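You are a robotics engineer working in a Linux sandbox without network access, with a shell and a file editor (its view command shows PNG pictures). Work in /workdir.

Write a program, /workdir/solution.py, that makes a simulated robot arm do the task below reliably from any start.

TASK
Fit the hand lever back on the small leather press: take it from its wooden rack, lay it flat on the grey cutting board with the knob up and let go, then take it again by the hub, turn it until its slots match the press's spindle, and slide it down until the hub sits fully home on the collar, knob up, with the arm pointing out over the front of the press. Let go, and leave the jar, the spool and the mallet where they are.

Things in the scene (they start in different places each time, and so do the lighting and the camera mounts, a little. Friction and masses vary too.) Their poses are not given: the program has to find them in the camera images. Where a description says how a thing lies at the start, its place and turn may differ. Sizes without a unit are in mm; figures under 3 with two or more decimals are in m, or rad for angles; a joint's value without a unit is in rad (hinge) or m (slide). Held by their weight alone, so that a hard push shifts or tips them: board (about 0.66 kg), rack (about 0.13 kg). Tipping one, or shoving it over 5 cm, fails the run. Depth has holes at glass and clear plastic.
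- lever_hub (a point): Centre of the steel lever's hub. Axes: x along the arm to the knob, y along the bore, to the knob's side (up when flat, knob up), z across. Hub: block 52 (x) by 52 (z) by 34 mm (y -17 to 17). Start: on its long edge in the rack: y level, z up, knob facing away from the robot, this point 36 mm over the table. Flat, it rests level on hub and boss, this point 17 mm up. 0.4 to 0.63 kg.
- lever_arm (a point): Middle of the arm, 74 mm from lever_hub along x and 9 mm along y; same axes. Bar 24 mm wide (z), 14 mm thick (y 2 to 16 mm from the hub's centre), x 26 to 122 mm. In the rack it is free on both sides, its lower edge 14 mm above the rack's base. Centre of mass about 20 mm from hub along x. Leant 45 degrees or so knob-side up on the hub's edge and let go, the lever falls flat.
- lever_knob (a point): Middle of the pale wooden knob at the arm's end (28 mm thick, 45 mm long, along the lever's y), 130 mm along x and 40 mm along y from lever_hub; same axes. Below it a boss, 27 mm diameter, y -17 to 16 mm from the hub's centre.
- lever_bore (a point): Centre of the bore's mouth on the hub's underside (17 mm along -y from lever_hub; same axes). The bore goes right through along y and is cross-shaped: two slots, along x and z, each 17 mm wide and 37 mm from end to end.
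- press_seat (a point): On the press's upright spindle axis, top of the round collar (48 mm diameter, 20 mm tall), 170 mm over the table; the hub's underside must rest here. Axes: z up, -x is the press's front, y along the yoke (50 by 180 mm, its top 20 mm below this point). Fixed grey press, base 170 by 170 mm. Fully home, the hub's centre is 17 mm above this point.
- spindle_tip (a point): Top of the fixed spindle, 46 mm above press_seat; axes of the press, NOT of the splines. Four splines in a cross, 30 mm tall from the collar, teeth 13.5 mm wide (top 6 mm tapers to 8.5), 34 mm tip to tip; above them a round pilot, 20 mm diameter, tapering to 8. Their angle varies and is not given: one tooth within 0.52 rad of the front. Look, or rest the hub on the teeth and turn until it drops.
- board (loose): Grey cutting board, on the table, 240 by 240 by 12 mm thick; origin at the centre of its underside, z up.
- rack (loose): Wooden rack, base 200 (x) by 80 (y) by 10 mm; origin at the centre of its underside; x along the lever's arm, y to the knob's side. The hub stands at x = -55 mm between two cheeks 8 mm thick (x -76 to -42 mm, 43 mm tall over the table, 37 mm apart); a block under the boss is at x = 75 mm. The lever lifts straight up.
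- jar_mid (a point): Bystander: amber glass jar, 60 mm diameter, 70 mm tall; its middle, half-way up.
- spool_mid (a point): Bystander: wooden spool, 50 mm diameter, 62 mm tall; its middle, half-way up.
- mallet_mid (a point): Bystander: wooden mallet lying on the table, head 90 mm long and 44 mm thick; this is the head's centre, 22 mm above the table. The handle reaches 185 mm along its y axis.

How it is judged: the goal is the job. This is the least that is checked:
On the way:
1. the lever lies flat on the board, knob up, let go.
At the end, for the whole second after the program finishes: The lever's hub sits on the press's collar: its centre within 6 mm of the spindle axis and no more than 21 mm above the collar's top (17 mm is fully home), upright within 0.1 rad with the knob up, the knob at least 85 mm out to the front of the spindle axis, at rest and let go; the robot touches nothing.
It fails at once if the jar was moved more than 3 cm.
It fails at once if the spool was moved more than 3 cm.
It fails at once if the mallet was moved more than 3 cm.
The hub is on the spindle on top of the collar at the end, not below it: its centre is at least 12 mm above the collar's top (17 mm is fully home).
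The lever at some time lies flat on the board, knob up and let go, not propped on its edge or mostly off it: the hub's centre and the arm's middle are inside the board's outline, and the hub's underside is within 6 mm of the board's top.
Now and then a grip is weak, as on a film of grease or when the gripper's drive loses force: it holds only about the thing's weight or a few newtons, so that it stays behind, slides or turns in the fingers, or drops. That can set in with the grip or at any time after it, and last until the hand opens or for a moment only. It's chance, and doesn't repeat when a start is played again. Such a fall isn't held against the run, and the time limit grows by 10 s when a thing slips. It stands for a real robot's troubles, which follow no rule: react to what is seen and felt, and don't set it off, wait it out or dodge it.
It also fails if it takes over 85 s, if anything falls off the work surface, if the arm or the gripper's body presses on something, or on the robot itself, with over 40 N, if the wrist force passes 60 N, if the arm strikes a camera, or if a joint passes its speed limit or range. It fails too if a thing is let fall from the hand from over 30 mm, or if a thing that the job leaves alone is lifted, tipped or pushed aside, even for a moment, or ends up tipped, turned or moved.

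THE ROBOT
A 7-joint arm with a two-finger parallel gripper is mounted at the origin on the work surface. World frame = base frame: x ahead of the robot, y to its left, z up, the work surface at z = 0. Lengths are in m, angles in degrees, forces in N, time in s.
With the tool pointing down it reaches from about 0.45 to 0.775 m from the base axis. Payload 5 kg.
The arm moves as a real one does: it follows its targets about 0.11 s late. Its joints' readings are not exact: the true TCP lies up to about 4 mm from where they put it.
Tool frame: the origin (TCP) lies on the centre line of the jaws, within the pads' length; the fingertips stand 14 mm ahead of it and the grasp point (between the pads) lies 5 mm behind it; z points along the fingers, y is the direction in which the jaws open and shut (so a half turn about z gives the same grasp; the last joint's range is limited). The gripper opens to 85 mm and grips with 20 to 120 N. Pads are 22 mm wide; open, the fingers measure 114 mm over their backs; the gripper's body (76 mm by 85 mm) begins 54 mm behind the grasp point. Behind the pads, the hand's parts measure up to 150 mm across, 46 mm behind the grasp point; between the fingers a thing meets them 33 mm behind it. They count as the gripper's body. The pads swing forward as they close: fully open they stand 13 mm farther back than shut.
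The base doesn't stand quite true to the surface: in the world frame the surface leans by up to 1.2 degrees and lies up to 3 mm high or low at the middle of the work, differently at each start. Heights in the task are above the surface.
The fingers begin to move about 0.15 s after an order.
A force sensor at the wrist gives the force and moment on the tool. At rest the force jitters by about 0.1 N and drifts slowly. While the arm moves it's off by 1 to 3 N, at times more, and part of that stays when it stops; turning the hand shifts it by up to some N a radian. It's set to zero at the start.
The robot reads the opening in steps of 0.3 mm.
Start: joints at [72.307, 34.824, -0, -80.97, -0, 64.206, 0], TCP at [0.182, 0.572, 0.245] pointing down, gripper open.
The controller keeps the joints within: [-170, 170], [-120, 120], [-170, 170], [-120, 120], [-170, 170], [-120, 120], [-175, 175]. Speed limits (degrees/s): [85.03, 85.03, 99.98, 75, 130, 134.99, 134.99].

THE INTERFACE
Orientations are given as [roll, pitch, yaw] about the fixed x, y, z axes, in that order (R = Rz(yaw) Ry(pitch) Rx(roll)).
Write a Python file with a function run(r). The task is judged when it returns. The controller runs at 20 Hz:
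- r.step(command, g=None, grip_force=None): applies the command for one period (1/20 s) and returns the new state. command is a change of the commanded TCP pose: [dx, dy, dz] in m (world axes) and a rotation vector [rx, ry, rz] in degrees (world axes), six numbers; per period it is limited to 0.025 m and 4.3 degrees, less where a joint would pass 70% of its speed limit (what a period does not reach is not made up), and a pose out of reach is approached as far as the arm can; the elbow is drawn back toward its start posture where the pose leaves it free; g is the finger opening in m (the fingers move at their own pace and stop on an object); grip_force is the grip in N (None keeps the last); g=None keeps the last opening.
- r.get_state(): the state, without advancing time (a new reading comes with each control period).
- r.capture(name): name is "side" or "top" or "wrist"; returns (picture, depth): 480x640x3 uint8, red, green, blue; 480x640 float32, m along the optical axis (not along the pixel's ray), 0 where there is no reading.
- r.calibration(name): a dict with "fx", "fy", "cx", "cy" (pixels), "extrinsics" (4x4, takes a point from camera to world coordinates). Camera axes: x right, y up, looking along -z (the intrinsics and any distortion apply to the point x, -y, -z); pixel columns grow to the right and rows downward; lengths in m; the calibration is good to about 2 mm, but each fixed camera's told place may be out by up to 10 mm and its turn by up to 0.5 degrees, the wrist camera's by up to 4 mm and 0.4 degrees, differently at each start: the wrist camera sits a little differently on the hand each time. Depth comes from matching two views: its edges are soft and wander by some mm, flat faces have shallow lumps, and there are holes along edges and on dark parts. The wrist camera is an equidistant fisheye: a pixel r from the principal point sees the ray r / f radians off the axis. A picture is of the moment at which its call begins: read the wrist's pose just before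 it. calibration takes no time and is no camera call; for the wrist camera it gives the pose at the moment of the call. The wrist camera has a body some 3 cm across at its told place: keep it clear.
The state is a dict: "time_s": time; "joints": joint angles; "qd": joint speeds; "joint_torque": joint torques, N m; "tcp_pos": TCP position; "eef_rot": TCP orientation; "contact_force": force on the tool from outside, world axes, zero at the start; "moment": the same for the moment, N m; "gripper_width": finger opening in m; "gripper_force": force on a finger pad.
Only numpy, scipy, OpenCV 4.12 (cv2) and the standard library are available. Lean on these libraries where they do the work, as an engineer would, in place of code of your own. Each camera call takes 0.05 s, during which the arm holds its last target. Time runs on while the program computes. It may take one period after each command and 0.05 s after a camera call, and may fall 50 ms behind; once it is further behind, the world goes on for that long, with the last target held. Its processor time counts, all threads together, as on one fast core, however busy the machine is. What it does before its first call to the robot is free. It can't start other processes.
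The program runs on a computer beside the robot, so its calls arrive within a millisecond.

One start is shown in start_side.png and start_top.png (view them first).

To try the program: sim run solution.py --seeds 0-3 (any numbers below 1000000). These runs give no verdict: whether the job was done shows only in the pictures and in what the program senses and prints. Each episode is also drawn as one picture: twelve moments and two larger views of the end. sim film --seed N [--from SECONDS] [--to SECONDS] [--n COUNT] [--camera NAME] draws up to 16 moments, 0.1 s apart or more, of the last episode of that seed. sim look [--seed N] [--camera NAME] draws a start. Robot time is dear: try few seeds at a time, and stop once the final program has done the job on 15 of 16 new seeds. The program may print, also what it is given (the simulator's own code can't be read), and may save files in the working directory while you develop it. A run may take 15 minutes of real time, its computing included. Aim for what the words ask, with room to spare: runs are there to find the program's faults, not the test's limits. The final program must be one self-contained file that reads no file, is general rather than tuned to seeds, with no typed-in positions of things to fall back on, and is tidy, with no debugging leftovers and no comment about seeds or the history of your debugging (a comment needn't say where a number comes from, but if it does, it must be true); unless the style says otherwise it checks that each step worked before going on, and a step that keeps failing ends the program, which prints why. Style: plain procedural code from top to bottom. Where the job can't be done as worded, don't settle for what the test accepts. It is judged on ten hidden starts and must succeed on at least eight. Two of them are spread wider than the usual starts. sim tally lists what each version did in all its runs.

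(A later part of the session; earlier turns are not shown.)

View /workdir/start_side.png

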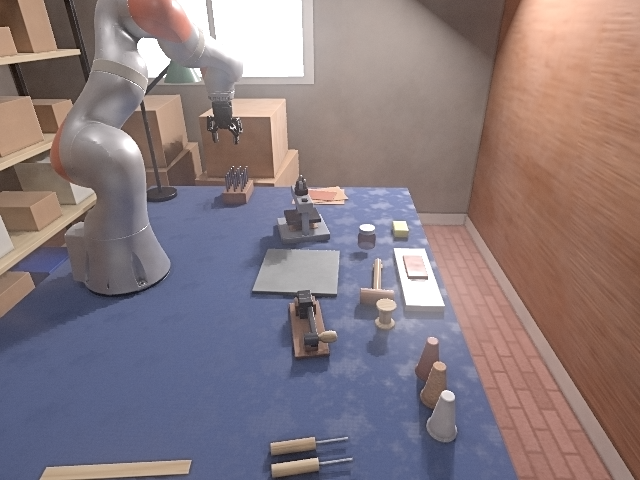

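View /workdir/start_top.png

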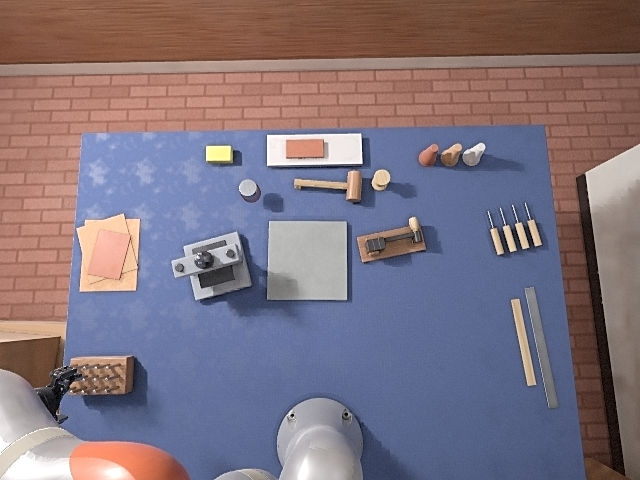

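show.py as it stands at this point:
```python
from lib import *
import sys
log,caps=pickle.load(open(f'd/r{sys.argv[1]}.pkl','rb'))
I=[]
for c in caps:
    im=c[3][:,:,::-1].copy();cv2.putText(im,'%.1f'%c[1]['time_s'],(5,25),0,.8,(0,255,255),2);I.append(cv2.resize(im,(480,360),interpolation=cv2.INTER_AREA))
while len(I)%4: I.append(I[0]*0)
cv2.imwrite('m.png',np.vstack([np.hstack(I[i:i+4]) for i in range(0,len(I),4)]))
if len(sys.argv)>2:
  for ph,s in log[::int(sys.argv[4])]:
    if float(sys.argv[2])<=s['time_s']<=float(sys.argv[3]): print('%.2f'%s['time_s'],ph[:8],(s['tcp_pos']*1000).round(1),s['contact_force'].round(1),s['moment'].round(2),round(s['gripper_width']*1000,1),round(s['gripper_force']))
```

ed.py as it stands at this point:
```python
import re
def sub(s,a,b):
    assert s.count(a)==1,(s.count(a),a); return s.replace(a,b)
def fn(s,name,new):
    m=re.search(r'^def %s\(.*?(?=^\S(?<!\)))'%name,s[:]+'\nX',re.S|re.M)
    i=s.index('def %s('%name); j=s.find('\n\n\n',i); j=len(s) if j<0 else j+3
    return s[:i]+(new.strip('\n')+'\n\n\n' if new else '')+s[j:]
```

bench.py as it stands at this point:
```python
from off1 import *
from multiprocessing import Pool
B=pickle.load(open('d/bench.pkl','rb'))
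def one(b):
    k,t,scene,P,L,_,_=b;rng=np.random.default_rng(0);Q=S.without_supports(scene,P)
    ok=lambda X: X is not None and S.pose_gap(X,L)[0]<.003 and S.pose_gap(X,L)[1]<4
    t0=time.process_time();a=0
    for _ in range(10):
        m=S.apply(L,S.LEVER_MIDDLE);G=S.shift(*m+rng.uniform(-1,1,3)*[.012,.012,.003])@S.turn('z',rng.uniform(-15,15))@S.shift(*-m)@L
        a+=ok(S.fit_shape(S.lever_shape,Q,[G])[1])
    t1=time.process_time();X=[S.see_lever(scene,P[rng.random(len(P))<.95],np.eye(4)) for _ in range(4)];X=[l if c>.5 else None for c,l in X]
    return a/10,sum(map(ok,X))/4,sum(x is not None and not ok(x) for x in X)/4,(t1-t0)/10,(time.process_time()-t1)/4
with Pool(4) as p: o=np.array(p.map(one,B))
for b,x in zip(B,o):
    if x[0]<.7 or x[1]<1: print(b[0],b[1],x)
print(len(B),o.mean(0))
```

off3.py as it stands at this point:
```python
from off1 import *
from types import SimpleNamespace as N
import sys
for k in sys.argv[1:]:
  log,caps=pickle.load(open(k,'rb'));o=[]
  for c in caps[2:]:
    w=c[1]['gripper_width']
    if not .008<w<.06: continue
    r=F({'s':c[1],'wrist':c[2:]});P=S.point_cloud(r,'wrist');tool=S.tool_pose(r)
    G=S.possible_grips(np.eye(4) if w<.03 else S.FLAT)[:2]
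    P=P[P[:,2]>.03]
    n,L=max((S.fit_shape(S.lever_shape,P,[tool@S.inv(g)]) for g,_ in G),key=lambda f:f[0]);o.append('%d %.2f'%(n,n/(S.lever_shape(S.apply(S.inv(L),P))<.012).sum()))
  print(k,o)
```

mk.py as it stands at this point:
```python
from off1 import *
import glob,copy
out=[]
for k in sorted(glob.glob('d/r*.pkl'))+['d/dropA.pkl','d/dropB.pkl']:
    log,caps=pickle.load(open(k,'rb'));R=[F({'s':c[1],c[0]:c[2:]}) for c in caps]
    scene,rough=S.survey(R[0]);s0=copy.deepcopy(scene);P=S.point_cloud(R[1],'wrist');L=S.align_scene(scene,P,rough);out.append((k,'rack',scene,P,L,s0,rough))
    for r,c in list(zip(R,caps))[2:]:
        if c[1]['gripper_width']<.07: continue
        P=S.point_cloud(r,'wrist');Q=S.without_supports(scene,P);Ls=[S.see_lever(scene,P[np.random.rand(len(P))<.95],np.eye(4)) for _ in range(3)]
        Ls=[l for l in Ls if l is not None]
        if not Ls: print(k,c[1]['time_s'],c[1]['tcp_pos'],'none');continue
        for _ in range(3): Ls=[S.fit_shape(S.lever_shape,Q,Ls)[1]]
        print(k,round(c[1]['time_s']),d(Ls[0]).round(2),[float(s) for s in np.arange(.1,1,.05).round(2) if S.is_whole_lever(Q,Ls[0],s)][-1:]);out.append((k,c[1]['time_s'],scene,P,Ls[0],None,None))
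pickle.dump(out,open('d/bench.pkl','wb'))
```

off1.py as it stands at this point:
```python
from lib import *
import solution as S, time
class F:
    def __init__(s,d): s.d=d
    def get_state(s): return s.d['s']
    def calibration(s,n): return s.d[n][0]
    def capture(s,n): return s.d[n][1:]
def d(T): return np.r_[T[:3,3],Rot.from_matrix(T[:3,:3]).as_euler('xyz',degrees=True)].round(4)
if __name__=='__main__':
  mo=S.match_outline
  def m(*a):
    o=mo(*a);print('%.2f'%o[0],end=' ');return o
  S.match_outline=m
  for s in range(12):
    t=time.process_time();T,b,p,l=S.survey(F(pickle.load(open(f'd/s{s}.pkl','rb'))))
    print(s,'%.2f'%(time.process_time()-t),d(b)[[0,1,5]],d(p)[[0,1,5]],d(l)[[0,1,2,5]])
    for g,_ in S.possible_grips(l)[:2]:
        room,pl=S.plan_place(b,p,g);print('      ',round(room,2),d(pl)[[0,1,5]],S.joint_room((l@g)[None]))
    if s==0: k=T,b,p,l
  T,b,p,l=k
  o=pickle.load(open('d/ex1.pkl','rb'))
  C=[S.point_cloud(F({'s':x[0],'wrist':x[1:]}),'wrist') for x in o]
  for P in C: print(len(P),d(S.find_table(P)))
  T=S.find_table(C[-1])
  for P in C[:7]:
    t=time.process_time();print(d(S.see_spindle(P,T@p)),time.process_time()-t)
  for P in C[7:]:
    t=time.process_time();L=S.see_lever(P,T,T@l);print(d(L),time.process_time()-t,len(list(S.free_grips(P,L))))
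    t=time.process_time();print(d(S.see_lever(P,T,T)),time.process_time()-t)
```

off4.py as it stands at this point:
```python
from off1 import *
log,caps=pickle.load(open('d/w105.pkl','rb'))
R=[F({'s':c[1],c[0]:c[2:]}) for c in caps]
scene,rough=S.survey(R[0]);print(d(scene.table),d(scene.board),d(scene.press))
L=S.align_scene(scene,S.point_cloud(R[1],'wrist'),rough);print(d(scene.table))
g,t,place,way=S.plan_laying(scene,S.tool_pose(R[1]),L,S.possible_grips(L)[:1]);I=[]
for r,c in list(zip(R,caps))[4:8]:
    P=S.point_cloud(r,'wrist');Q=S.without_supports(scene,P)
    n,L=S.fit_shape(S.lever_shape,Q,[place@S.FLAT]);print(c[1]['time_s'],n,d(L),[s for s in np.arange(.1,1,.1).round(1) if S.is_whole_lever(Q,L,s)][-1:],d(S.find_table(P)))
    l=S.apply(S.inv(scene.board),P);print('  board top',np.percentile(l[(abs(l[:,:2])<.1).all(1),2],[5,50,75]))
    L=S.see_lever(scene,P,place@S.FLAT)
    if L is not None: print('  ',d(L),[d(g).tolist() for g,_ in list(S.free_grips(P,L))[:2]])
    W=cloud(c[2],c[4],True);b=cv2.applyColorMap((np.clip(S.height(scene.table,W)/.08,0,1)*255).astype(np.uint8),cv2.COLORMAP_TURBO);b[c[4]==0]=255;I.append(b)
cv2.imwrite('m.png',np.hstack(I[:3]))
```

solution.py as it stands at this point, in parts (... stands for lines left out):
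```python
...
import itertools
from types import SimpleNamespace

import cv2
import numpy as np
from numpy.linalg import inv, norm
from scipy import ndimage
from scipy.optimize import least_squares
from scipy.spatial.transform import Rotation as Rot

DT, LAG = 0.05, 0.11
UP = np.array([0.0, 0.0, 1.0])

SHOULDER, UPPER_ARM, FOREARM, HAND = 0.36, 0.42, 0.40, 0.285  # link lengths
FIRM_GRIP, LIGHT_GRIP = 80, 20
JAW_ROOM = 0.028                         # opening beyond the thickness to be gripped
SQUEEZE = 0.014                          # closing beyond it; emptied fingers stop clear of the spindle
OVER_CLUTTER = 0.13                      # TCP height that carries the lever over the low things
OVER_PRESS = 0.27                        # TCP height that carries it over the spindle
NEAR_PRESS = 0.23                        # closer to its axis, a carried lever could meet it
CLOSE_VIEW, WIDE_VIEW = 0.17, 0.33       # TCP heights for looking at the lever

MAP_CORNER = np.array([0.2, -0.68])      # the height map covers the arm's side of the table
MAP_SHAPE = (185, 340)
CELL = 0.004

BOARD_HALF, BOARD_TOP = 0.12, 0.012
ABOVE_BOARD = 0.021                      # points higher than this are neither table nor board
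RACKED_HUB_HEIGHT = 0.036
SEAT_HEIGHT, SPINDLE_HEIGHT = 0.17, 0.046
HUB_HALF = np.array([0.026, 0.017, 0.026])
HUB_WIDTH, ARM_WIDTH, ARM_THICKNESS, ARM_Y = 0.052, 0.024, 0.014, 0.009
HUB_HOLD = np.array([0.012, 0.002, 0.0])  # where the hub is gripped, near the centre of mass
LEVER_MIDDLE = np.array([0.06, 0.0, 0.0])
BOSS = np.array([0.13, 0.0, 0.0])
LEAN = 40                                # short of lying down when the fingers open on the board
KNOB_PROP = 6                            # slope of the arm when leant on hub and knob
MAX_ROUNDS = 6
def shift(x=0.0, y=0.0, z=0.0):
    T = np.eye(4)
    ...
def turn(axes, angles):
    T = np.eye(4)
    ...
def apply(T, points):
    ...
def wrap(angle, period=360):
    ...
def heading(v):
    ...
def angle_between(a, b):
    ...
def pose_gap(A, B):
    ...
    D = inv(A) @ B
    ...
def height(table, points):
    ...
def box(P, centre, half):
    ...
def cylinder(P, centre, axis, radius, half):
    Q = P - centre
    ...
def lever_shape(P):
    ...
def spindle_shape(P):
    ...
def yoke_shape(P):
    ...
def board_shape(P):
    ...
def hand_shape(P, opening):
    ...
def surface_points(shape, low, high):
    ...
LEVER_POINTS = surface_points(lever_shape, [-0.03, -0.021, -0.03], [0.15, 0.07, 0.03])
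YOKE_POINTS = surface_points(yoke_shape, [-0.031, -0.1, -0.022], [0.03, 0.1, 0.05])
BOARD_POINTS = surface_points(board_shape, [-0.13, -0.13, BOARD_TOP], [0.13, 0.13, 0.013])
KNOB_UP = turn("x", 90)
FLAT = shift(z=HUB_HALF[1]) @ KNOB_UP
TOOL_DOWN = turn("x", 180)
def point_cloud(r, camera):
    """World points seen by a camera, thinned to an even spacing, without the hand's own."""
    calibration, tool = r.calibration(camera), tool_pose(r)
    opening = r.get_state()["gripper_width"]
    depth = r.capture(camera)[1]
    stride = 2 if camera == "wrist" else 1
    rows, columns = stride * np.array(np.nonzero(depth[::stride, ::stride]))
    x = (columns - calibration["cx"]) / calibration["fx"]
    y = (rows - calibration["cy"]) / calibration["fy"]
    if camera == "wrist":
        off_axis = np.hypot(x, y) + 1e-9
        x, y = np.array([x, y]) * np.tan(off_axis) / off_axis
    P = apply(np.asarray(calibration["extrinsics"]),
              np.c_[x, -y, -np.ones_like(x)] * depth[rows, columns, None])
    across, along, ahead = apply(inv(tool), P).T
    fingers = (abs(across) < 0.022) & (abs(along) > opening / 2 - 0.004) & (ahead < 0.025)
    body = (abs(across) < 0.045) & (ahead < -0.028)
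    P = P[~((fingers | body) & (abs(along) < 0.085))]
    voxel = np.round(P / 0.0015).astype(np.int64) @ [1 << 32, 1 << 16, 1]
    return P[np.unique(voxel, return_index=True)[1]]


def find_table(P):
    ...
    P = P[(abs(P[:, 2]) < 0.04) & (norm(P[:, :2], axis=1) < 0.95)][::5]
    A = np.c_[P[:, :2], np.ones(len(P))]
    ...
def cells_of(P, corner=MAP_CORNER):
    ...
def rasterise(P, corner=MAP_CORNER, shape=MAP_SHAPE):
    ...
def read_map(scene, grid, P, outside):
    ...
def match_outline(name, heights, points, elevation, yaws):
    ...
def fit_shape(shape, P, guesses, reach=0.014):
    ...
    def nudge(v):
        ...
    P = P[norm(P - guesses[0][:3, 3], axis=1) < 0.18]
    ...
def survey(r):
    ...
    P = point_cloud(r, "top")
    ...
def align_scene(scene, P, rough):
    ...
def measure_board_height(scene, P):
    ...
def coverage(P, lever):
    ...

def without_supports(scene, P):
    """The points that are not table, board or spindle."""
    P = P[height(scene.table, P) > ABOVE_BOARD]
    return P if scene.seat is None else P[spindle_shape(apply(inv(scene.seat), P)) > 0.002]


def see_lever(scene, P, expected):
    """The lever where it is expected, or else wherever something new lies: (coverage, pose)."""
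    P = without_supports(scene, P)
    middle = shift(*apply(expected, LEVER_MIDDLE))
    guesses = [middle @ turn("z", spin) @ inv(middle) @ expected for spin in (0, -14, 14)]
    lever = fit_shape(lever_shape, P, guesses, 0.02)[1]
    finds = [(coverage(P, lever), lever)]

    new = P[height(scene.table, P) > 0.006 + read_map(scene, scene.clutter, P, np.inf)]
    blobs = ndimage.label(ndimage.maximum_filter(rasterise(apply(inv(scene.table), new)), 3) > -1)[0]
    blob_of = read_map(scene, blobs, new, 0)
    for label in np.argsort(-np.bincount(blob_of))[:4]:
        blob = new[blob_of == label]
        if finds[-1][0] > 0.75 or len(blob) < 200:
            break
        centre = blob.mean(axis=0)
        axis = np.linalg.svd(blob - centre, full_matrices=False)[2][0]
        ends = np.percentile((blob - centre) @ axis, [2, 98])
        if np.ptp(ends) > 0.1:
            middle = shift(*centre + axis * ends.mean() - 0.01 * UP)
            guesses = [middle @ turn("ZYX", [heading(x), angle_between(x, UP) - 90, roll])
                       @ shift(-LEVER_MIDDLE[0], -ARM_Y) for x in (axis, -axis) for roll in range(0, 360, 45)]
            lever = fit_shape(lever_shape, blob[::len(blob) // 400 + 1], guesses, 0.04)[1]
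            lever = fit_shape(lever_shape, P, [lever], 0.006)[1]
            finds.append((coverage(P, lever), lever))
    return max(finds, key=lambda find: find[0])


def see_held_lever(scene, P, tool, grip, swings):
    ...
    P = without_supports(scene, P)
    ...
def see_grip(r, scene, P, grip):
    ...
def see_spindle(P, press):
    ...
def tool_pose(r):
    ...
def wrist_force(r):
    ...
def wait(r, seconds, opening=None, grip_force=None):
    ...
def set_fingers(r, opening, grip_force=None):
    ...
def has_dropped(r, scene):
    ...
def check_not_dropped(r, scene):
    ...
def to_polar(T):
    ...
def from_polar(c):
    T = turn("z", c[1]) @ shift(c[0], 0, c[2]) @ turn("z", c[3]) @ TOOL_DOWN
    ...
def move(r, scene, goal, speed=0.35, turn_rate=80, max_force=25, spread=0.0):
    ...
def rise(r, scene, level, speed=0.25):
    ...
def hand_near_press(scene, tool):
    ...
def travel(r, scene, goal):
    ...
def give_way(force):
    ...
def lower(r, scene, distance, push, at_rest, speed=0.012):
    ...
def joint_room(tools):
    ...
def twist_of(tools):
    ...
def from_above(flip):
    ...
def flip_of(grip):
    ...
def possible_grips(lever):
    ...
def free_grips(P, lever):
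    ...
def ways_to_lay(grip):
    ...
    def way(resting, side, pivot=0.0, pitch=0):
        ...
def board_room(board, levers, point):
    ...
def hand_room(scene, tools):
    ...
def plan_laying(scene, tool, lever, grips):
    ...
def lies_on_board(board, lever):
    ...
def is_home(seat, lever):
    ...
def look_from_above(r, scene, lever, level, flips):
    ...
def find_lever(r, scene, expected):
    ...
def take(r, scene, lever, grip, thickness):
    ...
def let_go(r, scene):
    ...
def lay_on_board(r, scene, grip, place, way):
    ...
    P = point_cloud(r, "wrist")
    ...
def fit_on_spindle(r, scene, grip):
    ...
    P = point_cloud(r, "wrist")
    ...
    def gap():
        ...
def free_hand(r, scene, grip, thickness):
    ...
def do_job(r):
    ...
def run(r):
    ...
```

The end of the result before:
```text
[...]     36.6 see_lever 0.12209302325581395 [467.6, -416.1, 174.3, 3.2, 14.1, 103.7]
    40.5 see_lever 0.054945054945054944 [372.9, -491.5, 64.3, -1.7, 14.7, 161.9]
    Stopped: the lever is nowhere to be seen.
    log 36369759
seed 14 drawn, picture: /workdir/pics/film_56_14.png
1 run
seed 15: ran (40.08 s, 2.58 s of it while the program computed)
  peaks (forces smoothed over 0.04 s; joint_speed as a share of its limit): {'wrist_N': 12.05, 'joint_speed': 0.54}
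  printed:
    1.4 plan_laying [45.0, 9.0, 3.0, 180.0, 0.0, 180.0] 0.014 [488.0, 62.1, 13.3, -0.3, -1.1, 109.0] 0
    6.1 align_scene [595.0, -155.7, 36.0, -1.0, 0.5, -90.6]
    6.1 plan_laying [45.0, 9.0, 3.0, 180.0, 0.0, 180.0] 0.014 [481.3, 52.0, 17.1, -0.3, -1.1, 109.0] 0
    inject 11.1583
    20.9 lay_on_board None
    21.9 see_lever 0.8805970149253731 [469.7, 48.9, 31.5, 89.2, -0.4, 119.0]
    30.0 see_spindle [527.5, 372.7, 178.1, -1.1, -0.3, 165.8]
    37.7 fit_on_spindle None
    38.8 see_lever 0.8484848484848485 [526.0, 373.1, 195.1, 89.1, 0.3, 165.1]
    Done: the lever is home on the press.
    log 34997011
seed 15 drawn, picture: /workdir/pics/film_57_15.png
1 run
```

```bash
cd /workdir; python3 show.py 36369759; cat > off5.py <<'E'
from off1 import *
B=pickle.load(open('d/bench.pkl','rb'))
k,t,scene,P,L,_,_=[b for b in B if '39862132' in b[0]][1]
f=S.fit_shape
def g(sh,P,G,reach=.014):
    if len(G)>4:
        print('true',len(P),f(sh,P,[L],.003)[0])
        for x in G:
            n,y=f(sh,P,[x],reach);print(n,d(S.inv(L)@x).round(3),d(S.inv(L)@y).round(3))
    return f(sh,P,G,reach)
S.fit_shape=g
print(S.see_lever(scene,P,np.eye(4))[0])
E
python3 off5.py
```

View /workdir/m.png

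```text
true 354 292
103 [   0.118    0.026   -0.011   89.38    -1.469 -167.838] [   0.114    0.031   -0.006   90.942    3.348 -168.349]
105 [   0.119    0.019   -0.009  134.38    -1.469 -167.838] [   0.117    0.031   -0.005   91.682    3.24  -168.   ]
63 [   0.12     0.017   -0.002  179.38    -1.469 -167.838] [   0.116    0.034   -0.002  157.225    4.411 -161.122]
103 [   0.12     0.019    0.004 -135.62    -1.469 -167.838] [   0.117    0.031    0.007  -88.401    0.101 -168.429]
103 [   0.118    0.026    0.007  -90.62    -1.469 -167.838] [   0.116    0.031    0.007  -89.409    0.166 -168.752]
99 [   0.117    0.032    0.004  -45.62    -1.469 -167.838] [   0.116    0.032    0.008  -87.24     0.564 -168.83 ]
62 [   0.116    0.034   -0.002   -0.62    -1.469 -167.838] [   0.114    0.042   -0.005  -29.241   -1.779 -167.787]
103 [   0.117    0.032   -0.009   44.38    -1.469 -167.838] [   0.114    0.031   -0.006   90.942    3.348 -168.349]
120 [  0.001   0.      0.01  -89.38    1.469  12.162] [   0.004    0.006   -0.    -178.857   -0.83    16.129]
92 [  0.002  -0.006   0.007 -44.38    1.469  12.162] [ 0.001  0.014 -0.001 -0.45  -0.437  0.376]
108 [ 0.003 -0.009  0.     0.62   1.469 12.162] [ 0.004  0.003  0.    -0.111 -0.674  7.742]
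292 [ 0.002 -0.006 -0.006 45.62   1.469 12.162] [-0.     0.    -0.     0.67  -0.117  0.048]
117 [ 0.001  0.    -0.008 90.62   1.469 12.162] [   0.004    0.006   -0.    -179.348   -1.003   16.142]
120 [ -0.001   0.006  -0.006 135.62    1.469  12.162] [   0.004    0.006   -0.    -179.259   -1.058   16.16 ]
125 [  -0.001    0.009    0.001 -179.38     1.469   12.162] [   0.002    0.005   -0.001 -178.911   -1.151   16.013]
125 [  -0.       0.006    0.007 -134.38     1.469   12.162] [   0.002    0.005   -0.001 -178.911   -1.151   16.013]
0.8769230769230769
```

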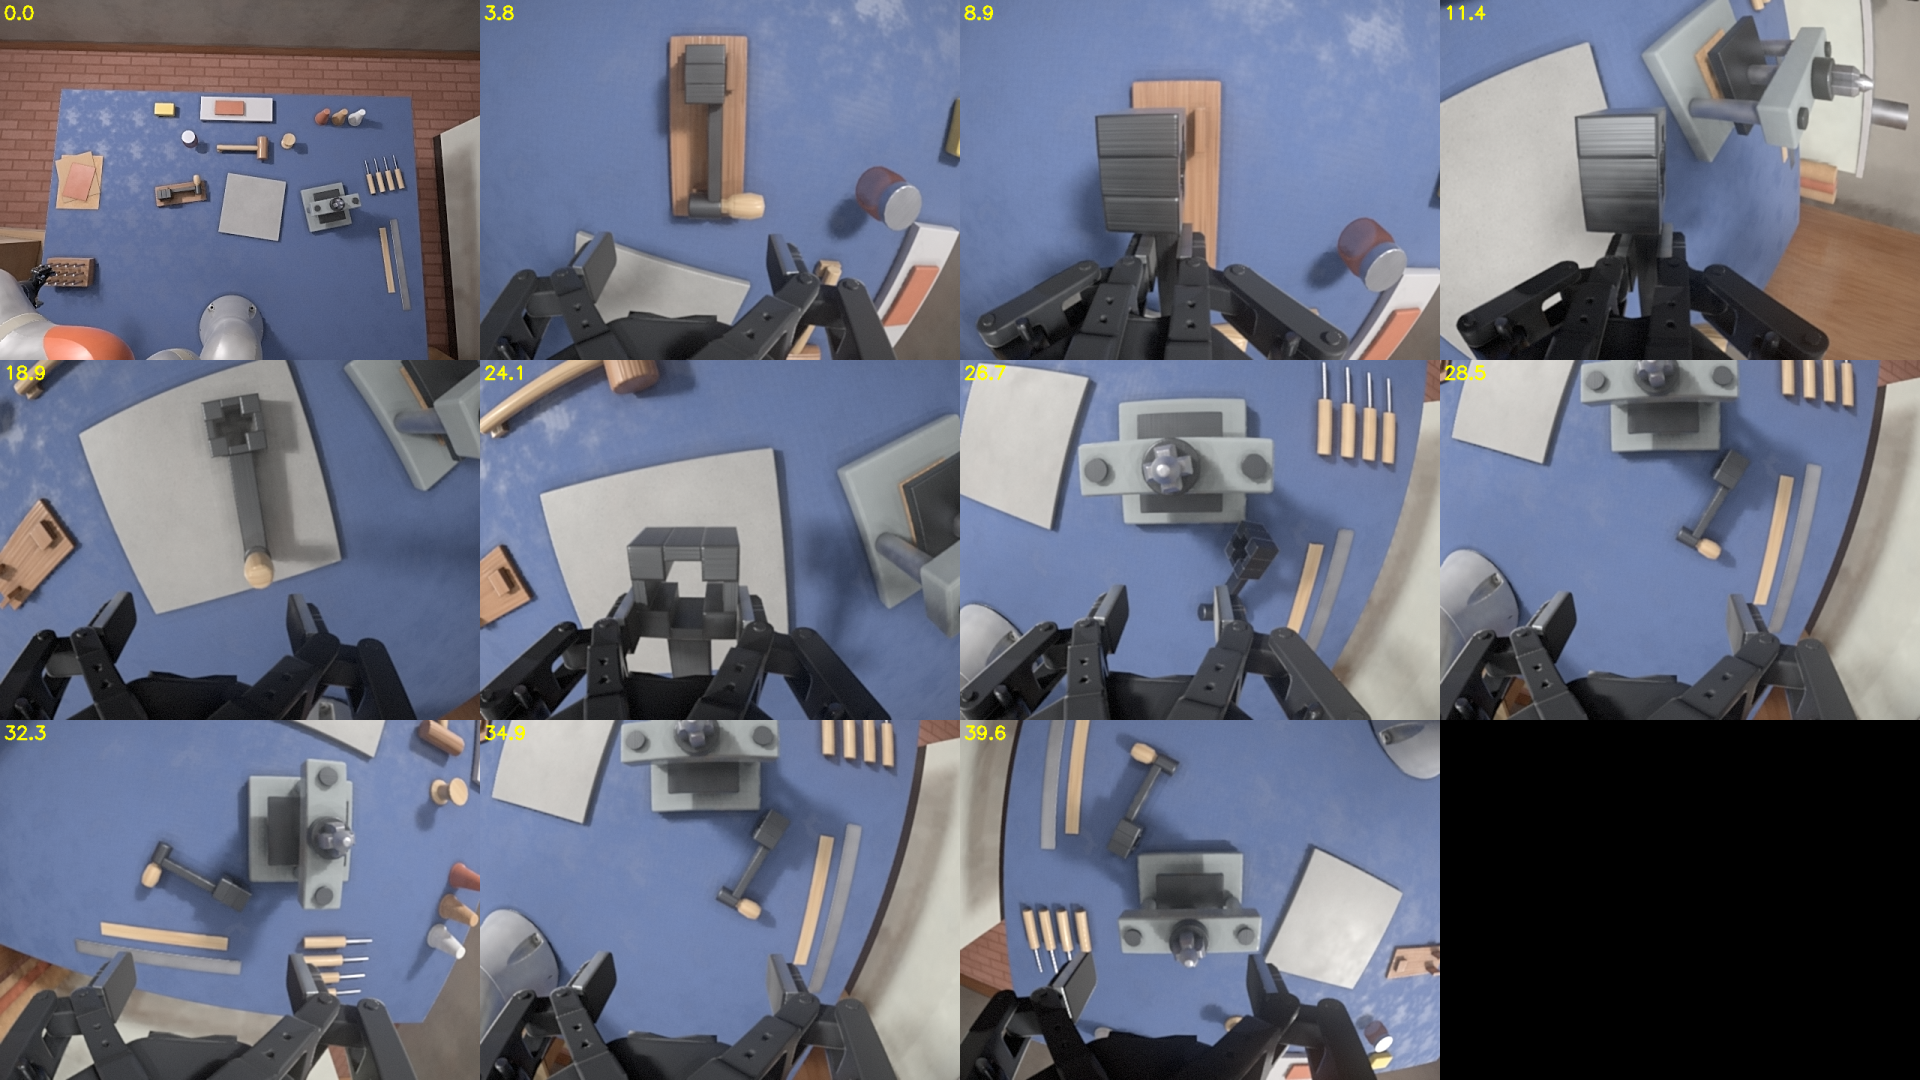

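```bash
cd /workdir; cp d/r36369759.pkl d/dropC.pkl; cat > e9.py <<'E'
from ed import *
s=open('solution.py').read()
a=s.index('        centre = blob.mean(axis=0)');b=s.index('    return max(finds')
s=s[:a]+'''        lever = fit_shape(lever_shape, P, rough_levers(blob[::len(blob) // 400 + 1])[:2], 0.008)[1]
        finds.append((coverage(P, lever), lever))
'''+s[b:]
s=sub(s,'def see_lever(','''def rough_levers(blob):
    """Poses, best first, that lay the lever's upper surface on a blob, by closest-point matching."""
    centre = blob.mean(axis=0)
    axis = np.linalg.svd(blob - centre, full_matrices=False)[2][0]
    matches = []
    for roll in range(0, 360, 45):
        rolled = apply(turn("x", roll), LEVER_POINTS)
        downward = np.argsort(-rolled[:, 2])
        column = np.round(rolled[downward, :2] / 0.003) @ [1000, 1]
        upper = KDTree(LEVER_POINTS[downward[np.unique(column, return_index=True)[1]]])
        for x in (axis, -axis):
            attitude = turn("ZYX", [heading(x), angle_between(x, UP) - 90, roll])
            pose = shift(*centre) @ attitude @ shift(*-upper.data.mean(axis=0))
            for _ in range(25):
                distance, nearest = upper.query(apply(inv(pose), blob))
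                paired = upper.data[nearest]
                attitude[:3, :3] = Rot.align_vectors(blob - centre, paired - paired.mean(axis=0))[0].as_matrix()
                pose = shift(*centre) @ attitude @ shift(*-paired.mean(axis=0))
            matches.append((distance.mean(), pose))
    return [pose for _, pose in sorted(matches, key=lambda match: match[0])]


def see_lever(''')
s=sub(s,'[:2], 0.008)','[:4], 0.008)')
s=sub(s,'from scipy.spatial.transform','from scipy.spatial import KDTree\nfrom scipy.spatial.transform')
open('solution.py','w').write(s)
E
grep -q rough_levers solution.py || python3 e9.py;  OMP_NUM_THREADS=1 OPENBLAS_NUM_THREADS=1 python3 bench.py
sed -i 's/np.array(\[0.2, -0.68\])      #/np.array([0.12, -0.72])     #/; s/MAP_SHAPE = (185, 340)/MAP_SHAPE = (205, 360)/' solution.py
cat > off6.py <<'E'
from off1 import *
import glob
for k,idx in (('d/dropC.pkl',[-4,-3,-2,-1]),('d/dropB.pkl',[-1])):
  log,caps=pickle.load(open(k,'rb'));R=[F({'s':c[1],c[0]:c[2:]}) for c in caps]
  scene,rough=S.survey(R[0]);S.align_scene(scene,S.point_cloud(R[1],'wrist'),rough)
  for i in idx:
    P=S.point_cloud(R[i],'wrist');t=time.process_time();c,L=S.see_lever(scene,P,np.eye(4));print(c,d(L),time.process_time()-t,len(list(S.free_grips(P,L))))
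for s in range(12):
    sc,l=S.survey(F(pickle.load(open(f'd/s{s}.pkl','rb'))));print(s,d(sc.board)[[0,1,5]],d(sc.press)[[0,1,5]],d(l)[[0,1,5]])
E
python3 off6.py
```

```text
d/r32679546.pkl rack [1.     0.75   0.     0.0728 0.5192]
d/r32679546.pkl 10.6167 [1.     0.75   0.     0.0654 0.7331]
d/r32679546.pkl 45.6917 [1.     0.25   0.     0.0823 0.5905]
d/r33969548.pkl rack [1.     0.75   0.25   0.0705 0.4888]
d/r34566497.pkl rack [1.     0.25   0.     0.0726 0.5508]
d/r35328369.pkl rack [1.     0.     0.5    0.0736 0.5744]
d/r35328369.pkl 12.7583 [1.     0.75   0.25   0.0734 0.4913]
d/r36421721.pkl rack [1.     0.25   0.     0.0735 0.5644]
d/r36429025.pkl rack [1.     0.5    0.     0.0826 0.5077]
d/r37525813.pkl rack [1.     0.75   0.     0.08   0.5452]
d/r38578499.pkl rack [1.    0.5   0.    0.075 0.539]
d/r39427453.pkl rack [1.     0.25   0.     0.0773 0.5582]
d/r39862132.pkl rack [1.     0.     0.     0.0764 0.5479]
57 [1.     0.8728 0.0175 0.0752 0.5167]
0.029585798816568046 [ 0.257  -0.4733  0.0621 -6.6044  7.2022 -9.0149] 1.0386927100000003 12
0.0 [0. 0. 0. 0. 0. 0.] 0.5091162259999997 0
0.09236947791164658 [  0.4404  -0.2894   0.1127 -76.8688 -42.1674 -85.0545] 1.199831252 0
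0.0 [0. 0. 0. 0. 0. 0.] 0.6679148569999995 0
0.573170731707317 [  0.4693  -0.0379   0.0353 -89.8445 -10.5078 -92.9922] 0.6128581359999998 54
0 [0.432  0.02   5.9995] [  0.6044   0.2538 -17.9988] [  0.5571  -0.2095 -90.0017]
1 [ 0.5119 -0.06   -6.0009] [ 0.551  -0.3811 15.0016] [   0.4522    0.3019 -100.0054]
2 [0.428  0.044  2.9997] [  0.4748   0.3213 -14.9982] [  0.6073  -0.1504 -99.9949]
3 [  0.5239  -0.08   -12.002 ] [ 0.5408 -0.3401  3.0005] [  0.5908   0.2701 -99.9979]
4 [ 0.4759  0.08   21.0022] [  0.5504   0.3805 -15.0012] [   0.571    -0.2926 -109.996 ]
5 [ 0.52   -0.084  -5.9991] [ 0.4882 -0.3909 -5.9991] [   0.5626    0.2746 -110.0038]
6 [ 0.512  -0.04   -3.0002] [ 0.4822  0.2765 -3.0002] [   0.555    -0.3526 -109.9964]
7 [0.4799 0.024  6.0002] [ 0.4533 -0.2466 -8.9997] [  0.4683   0.3384 -89.9861]
8 [ 0.444  -0.048  -3.0001] [0.4731 0.2243 9.0002] [  0.5758  -0.2978 -99.9991]
9 [ 0.488  -0.088  -9.0002] [ 0.562  -0.3907 12.0007] [  0.5035   0.2904 -79.9952]
10 [0.5079 0.04   3.    ] [  0.5147   0.3255 -12.0008] [  0.5396  -0.2304 -80.0127]
11 [ 0.504   0.116  20.9994] [  0.5435   0.4052 -14.9997] [   0.4595   -0.1336 -100.0013]
```

```bash
cd /workdir; cat > off7.py <<'E'
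from off1 import *
log,caps=pickle.load(open('d/dropC.pkl','rb'));R=[F({'s':c[1],c[0]:c[2:]}) for c in caps]
scene,rough=S.survey(R[0]);S.align_scene(scene,S.point_cloud(R[1],'wrist'),rough)
col=lambda H:cv2.resize(cv2.applyColorMap((np.clip(H[:130,:140]/.08,0,1)*255).astype(np.uint8),cv2.COLORMAP_TURBO),None,fx=3,fy=3,interpolation=0)
I=[col(scene.clutter)]
for i in (-4,-3):
    P=S.point_cloud(R[i],'wrist');Q=S.without_supports(scene,P);new=Q[S.height(scene.table,Q)>.006+S.read_map(scene,scene.clutter,Q,np.inf)]
    print(np.median(S.height(scene.table,P[S.norm(P[:,:2]-[.3,-.45],axis=1)<.1])))
    I+=[col(S.rasterise(S.apply(S.inv(scene.table),X))) for X in (P,new)]
cv2.imwrite('m.png',np.hstack(I))
E
python3 off7.py
```

View /workdir/m.png

```text
6.550677397145597e-05
0.0003937120502504821
```

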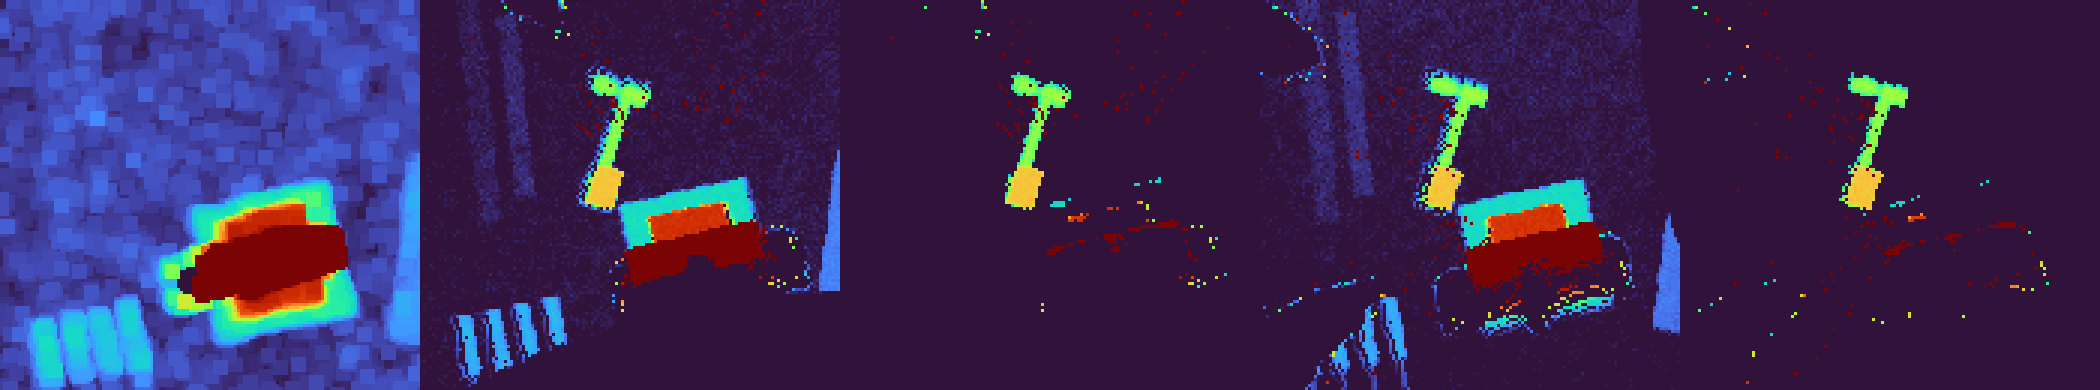

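```bash
cd /workdir; cat > e10.py <<'E'
from ed import *
s=open('solution.py').read()
s=sub(s,'''    stride = 2 if camera''','''    # Readings at a large step in depth blend near and far, and would float in mid-air.
    window = np.ones((5, 5))
    nearest, farthest = cv2.erode(np.where(depth > 0, depth, np.inf), window), cv2.dilate(depth, window)
    depth = depth * (farthest < 1.2 * nearest)
    stride = 2 if camera''')
s=sub(s,'''                paired = upper.data[nearest]
                attitude[:3, :3] = Rot.align_vectors(blob - centre, paired - paired.mean(axis=0))[0].as_matrix()
                pose = shift(*centre) @ attitude @ shift(*-paired.mean(axis=0))
            matches.append((distance.mean(), pose))
    return [pose for _, pose in sorted(matches, key=lambda match: match[0])]''','''                weight = 1 / (1 + (distance / 0.006) ** 2)
                pairs = np.array([blob, upper.data[nearest]])
                means = np.average(pairs, axis=1, weights=weight)
                attitude[:3, :3] = Rot.align_vectors(*pairs - means[:, None], weight)[0].as_matrix()
                pose = shift(*means[0]) @ attitude @ shift(*-means[1])
            matches.append((weight.sum(), pose))
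    return [pose for _, pose in sorted(matches, key=lambda match: -match[0])]''')
s=sub(s,'for _ in range(25):','for tolerance in np.geomspace(0.03, 0.003, 30):')
s=sub(s,'distance / 0.006','distance / tolerance')
open('solution.py','w').write(s)
E
grep -q farthest solution.py || python3 e10.py; python3 off6.py; python3 off3.py d/r34997011.pkl d/r36429025.pkl d/swing.pkl
cat > mk2.py <<'E'
from off1 import *
from multiprocessing import Pool
B=pickle.load(open('d/bench.pkl','rb'))
def one(b):
    k,t,_,_,L,_,_=b
    if '36429025' in k: k='d/w105.pkl'
    log,caps=pickle.load(open(k,'rb'));R=[F({'s':c[1],c[0]:c[2:]}) for c in caps]
    scene,rough=S.survey(R[0]);P=S.point_cloud(R[1],'wrist');S.align_scene(scene,P,rough)
    if t!='rack': P=S.point_cloud([r for r,c in zip(R,caps) if c[1]['time_s']==t][0],'wrist')
    g=next(S.free_grips(P,L),None)
    over=((S.norm(P[:,:2]-S.apply(L,S.LEVER_MIDDLE)[:2],axis=1)<.1)&(P[:,2]>L[2,3]+.07)).sum()
    print(k,t,over,None if g is None else d(g[0]).round(3).tolist())
    return k,t,scene,P,L,None,None
with Pool(4) as p: B=p.map(one,B)
pickle.dump(B,open('d/bench.pkl','wb'))
E
export OMP_NUM_THREADS=1 OPENBLAS_NUM_THREADS=1; python3 mk2.py; python3 bench.py
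```

```text
0.9156626506024096 [  0.374   -0.4891   0.0323  -2.3156   0.7452 162.6919] 0.4996553220000006 50
0.9397590361445783 [  0.3747  -0.4918   0.0324  -1.2695   0.7714 162.1564] 0.5435113490000001 50
0.8727272727272727 [  0.3739  -0.4895   0.0323  -1.1726   0.9508 162.5652] 0.4979407020000002 50
0.9386503067484663 [  0.3771  -0.4908   0.0333  -1.3826   0.9667 162.377 ] 0.5623965360000005 50
0.573170731707317 [  0.4693  -0.0379   0.0353 -89.8445 -10.5078 -92.9922] 0.6103693550000013 54
0 [0.432  0.02   5.9995] [  0.6044   0.2537 -17.9988] [  0.5571  -0.2095 -90.0017]
1 [ 0.5119 -0.06   -6.001 ] [ 0.551  -0.3811 15.0016] [   0.4522    0.3019 -100.0054]
2 [0.428  0.044  2.9997] [  0.4747   0.3213 -14.9982] [  0.6073  -0.1504 -99.9948]
3 [  0.5239  -0.08   -12.002 ] [ 0.5407 -0.3401  3.0005] [  0.5908   0.2701 -99.9978]
4 [ 0.4759  0.08   21.0022] [  0.5503   0.3805 -15.0012] [   0.571    -0.2926 -109.9961]
5 [ 0.52   -0.084  -5.9991] [ 0.4882 -0.3909 -5.9991] [   0.5626    0.2746 -110.0038]
6 [ 0.512  -0.04   -3.0002] [ 0.4822  0.2765 -3.0002] [   0.555    -0.3526 -109.9965]
7 [0.4799 0.024  6.0002] [ 0.4534 -0.2466 -8.9997] [  0.4683   0.3384 -89.9862]
8 [ 0.444  -0.048  -3.0001] [0.4731 0.2243 9.0002] [  0.5758  -0.2978 -99.9991]
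9 [ 0.488  -0.088  -9.0002] [ 0.562  -0.3907 12.0007] [  0.5035   0.2904 -79.9954]
10 [0.5079 0.04   3.    ] [  0.5147   0.3255 -12.0008] [  0.5396  -0.2304 -80.0127]
11 [ 0.504   0.116  20.9994] [  0.5435   0.4052 -14.9997] [   0.4595   -0.1336 -100.0013]
d/r34997011.pkl ['1749 0.95', '1782 0.94', '2514 0.98', '2495 0.99', '2527 0.99']
d/r36429025.pkl ['1720 0.97', '1704 0.97', '2580 0.98', '2567 0.98', '2635 0.99']
d/swing.pkl ['2029 0.89', '714 0.34', '2043 0.88', '1988 0.86', '2664 0.98', '2519 0.98', '2488 0.99']
d/r34566497.pkl rack 0 [0.045, 0.009, 0.003, 180.0, 0.0, 180.0]
d/r34566497.pkl 18.0417 0 [0.012, 0.002, 0.0, -90.0, 0.0, -180.0]
d/r35328369.pkl rack 1 [0.045, 0.009, 0.003, 180.0, 0.0, 180.0]
d/r35328369.pkl 12.7583 0 [0.045, 0.009, 0.003, 180.0, 0.0, 180.0]
d/r35993304.pkl 26.7833 0 [0.045, 0.009, 0.003, 180.0, 0.0, 180.0]
d/r35993304.pkl 45.825 0 [0.012, 0.002, 0.0, -90.0, 0.0, -180.0]
d/r35993304.pkl 62.2583 0 [0.045, 0.009, 0.0, -90.0, 0.0, -180.0]
d/r36421721.pkl rack 0 [0.045, 0.009, 0.003, 180.0, 0.0, 180.0]
d/r38578499.pkl 21.6167 0 [0.012, 0.002, 0.0, -90.0, 0.0, -180.0]
d/r38578499.pkl 38.0083 0 [0.045, 0.009, 0.0, -90.0, 0.0, -180.0]
d/r39427453.pkl rack 0 [0.045, 0.009, 0.003, 180.0, 0.0, 180.0]
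d/r39427453.pkl 17.9667 0 [0.012, 0.002, 0.0, -90.0, 0.0, -180.0]
d/r32679546.pkl 45.6917 0 [0.045, 0.009, 0.0, -90.0, 0.0, -180.0]
d/r33969548.pkl rack 0 [0.045, 0.009, 0.003, 180.0, 0.0, 180.0]
d/r33969548.pkl 20.2667 0 [0.012, 0.002, 0.0, -90.0, 0.0, -180.0]
d/r33969548.pkl 38.4167 0 [0.045, 0.009, 0.0, -90.0, 0.0, -180.0]
d/r36421721.pkl 13.0417 0 [0.055, 0.004, 0.0, 90.0, 0.0, 180.0]
d/r36421721.pkl 28.1583 0 [0.045, 0.009, 0.003, 180.0, 0.0, 180.0]
d/r36421721.pkl 41.9667 0 [0.012, 0.002, 0.0, -90.0, 0.0, -180.0]
d/w105.pkl rack 0 [0.045, 0.009, 0.003, 180.0, 0.0, 180.0]
d/r39427453.pkl 34.3833 0 [0.045, 0.009, 0.0, -90.0, 0.0, -180.0]
d/r39862132.pkl rack 0 [0.045, 0.009, 0.003, 180.0, 0.0, 180.0]
d/r39862132.pkl 21.425 0 [0.012, 0.002, 0.0, -90.0, 0.0, -180.0]
d/r39862132.pkl 41.3333 0 [0.012, 0.002, 0.0, -90.0, 0.0, -180.0]
d/dropB.pkl 33.8917 0 [0.055, 0.004, 0.0, 90.0, 0.0, 180.0]
d/r34476216.pkl rack 0 [0.045, 0.009, 0.003, 180.0, 0.0, 180.0]
d/r34476216.pkl 22.7833 0 [0.012, 0.002, 0.0, -90.0, 0.0, -180.0]
d/r34476216.pkl 29.525 0 [0.012, 0.002, 0.0, -90.0, 0.0, -180.0]
d/r34476216.pkl 46.2333 0 [0.045, 0.009, 0.0, -90.0, 0.0, -180.0]
d/r35328369.pkl 27.7167 0 [0.012, 0.002, 0.0, -90.0, 0.0, -180.0]
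d/r35328369.pkl 40.0583 0 [0.012, 0.002, 0.0, -90.0, 0.0, -180.0]
d/r35328369.pkl 43.2833 0 [0.012, 0.002, 0.0, -90.0, 0.0, -180.0]
d/r35328369.pkl 59.925 1 [0.045, 0.009, 0.0, -90.0, 0.0, -180.0]
d/w105.pkl 23.575 1 [0.012, 0.002, 0.0, -90.0, 0.0, -180.0]
d/w105.pkl 42.7667 0 [0.045, 0.009, 0.0, -90.0, 0.0, -180.0]
d/r36579261.pkl rack 0 [0.045, 0.009, 0.003, 180.0, 0.0, 180.0]
d/r36579261.pkl 23.1417 0 [0.012, 0.002, 0.0, -90.0, 0.0, -180.0]
d/r39973920.pkl rack 4 [0.045, 0.009, 0.003, 180.0, 0.0, 180.0]
d/r39973920.pkl 20.65 0 [0.012, 0.007, 0.0, -90.0, 0.0, -180.0]
d/r39973920.pkl 29.8583 0 [0.012, 0.002, 0.0, -90.0, 0.0, -180.0]
d/r39973920.pkl 47.4667 2 [0.045, 0.009, 0.0, -90.0, 0.0, -180.0]
d/r32679546.pkl rack 0 [0.045, 0.009, 0.003, 180.0, 0.0, 180.0]
d/r32679546.pkl 10.6167 1 [0.045, 0.009, -0.003, 0.0, 0.0, -180.0]
d/r32679546.pkl 12.4083 1 [0.045, 0.009, -0.003, 0.0, 0.0, -180.0]
d/r32679546.pkl 28.1417 0 [0.012, 0.002, 0.0, -90.0, 0.0, -180.0]
d/r35540103.pkl rack 1 [0.045, 0.009, 0.003, 180.0, 0.0, 180.0]
d/r35540103.pkl 18.1083 0 [0.012, 0.002, 0.0, -90.0, 0.0, -180.0]
d/r35540103.pkl 30.7667 0 [0.045, 0.009, 0.0, -90.0, 0.0, -180.0]
d/r35993304.pkl rack 0 [0.045, 0.009, 0.003, 180.0, 0.0, 180.0]
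d/r36579261.pkl 39.125 0 [0.045, 0.009, 0.0, -90.0, 0.0, -180.0]
d/r37525813.pkl rack 0 [0.045, 0.009, 0.003, 180.0, 0.0, 180.0]
d/r37525813.pkl 18.5917 0 [0.012, 0.002, 0.0, -90.0, 0.0, -180.0]
d/r38578499.pkl rack 2 [0.045, 0.009, 0.003, 180.0, 0.0, 180.0]
d/dropA.pkl rack 0 [0.045, 0.009, 0.003, 180.0, 0.0, 180.0]
d/dropA.pkl 15.3583 1 [0.012, 0.012, 0.0, -90.0, 0.0, -180.0]
d/dropB.pkl rack 1 [0.045, 0.009, 0.003, 180.0, 0.0, 180.0]
d/dropB.pkl 23.5583 0 [0.012, 0.002, 0.0, -90.0, 0.0, -180.0]
d/r35328369.pkl 40.0583 [1.     0.75   0.     0.0599 0.4515]
57 [1.     0.9956 0.     0.0877 0.567 ]
/workdir/solution.py:163: RuntimeWarning: overflow encountered in multiply
  depth = depth * (farthest < 1.2 * nearest)
/workdir/solution.py:163: RuntimeWarning: overflow encountered in multiply
  depth = depth * (farthest < 1.2 * nearest)
/workdir/solution.py:163: RuntimeWarning: overflow encountered in multiply
  depth = depth * (farthest < 1.2 * nearest)
/workdir/solution.py:163: RuntimeWarning: overflow encountered in multiply
  depth = depth * (farthest < 1.2 * nearest)
/workdir/solution.py:163: RuntimeWarning: overflow encountered in multiply
  depth = depth * (farthest < 1.2 * nearest)
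/workdir/solution.py:163: RuntimeWarning: overflow encountered in multiply
  depth = depth * (farthest < 1.2 * nearest)
```

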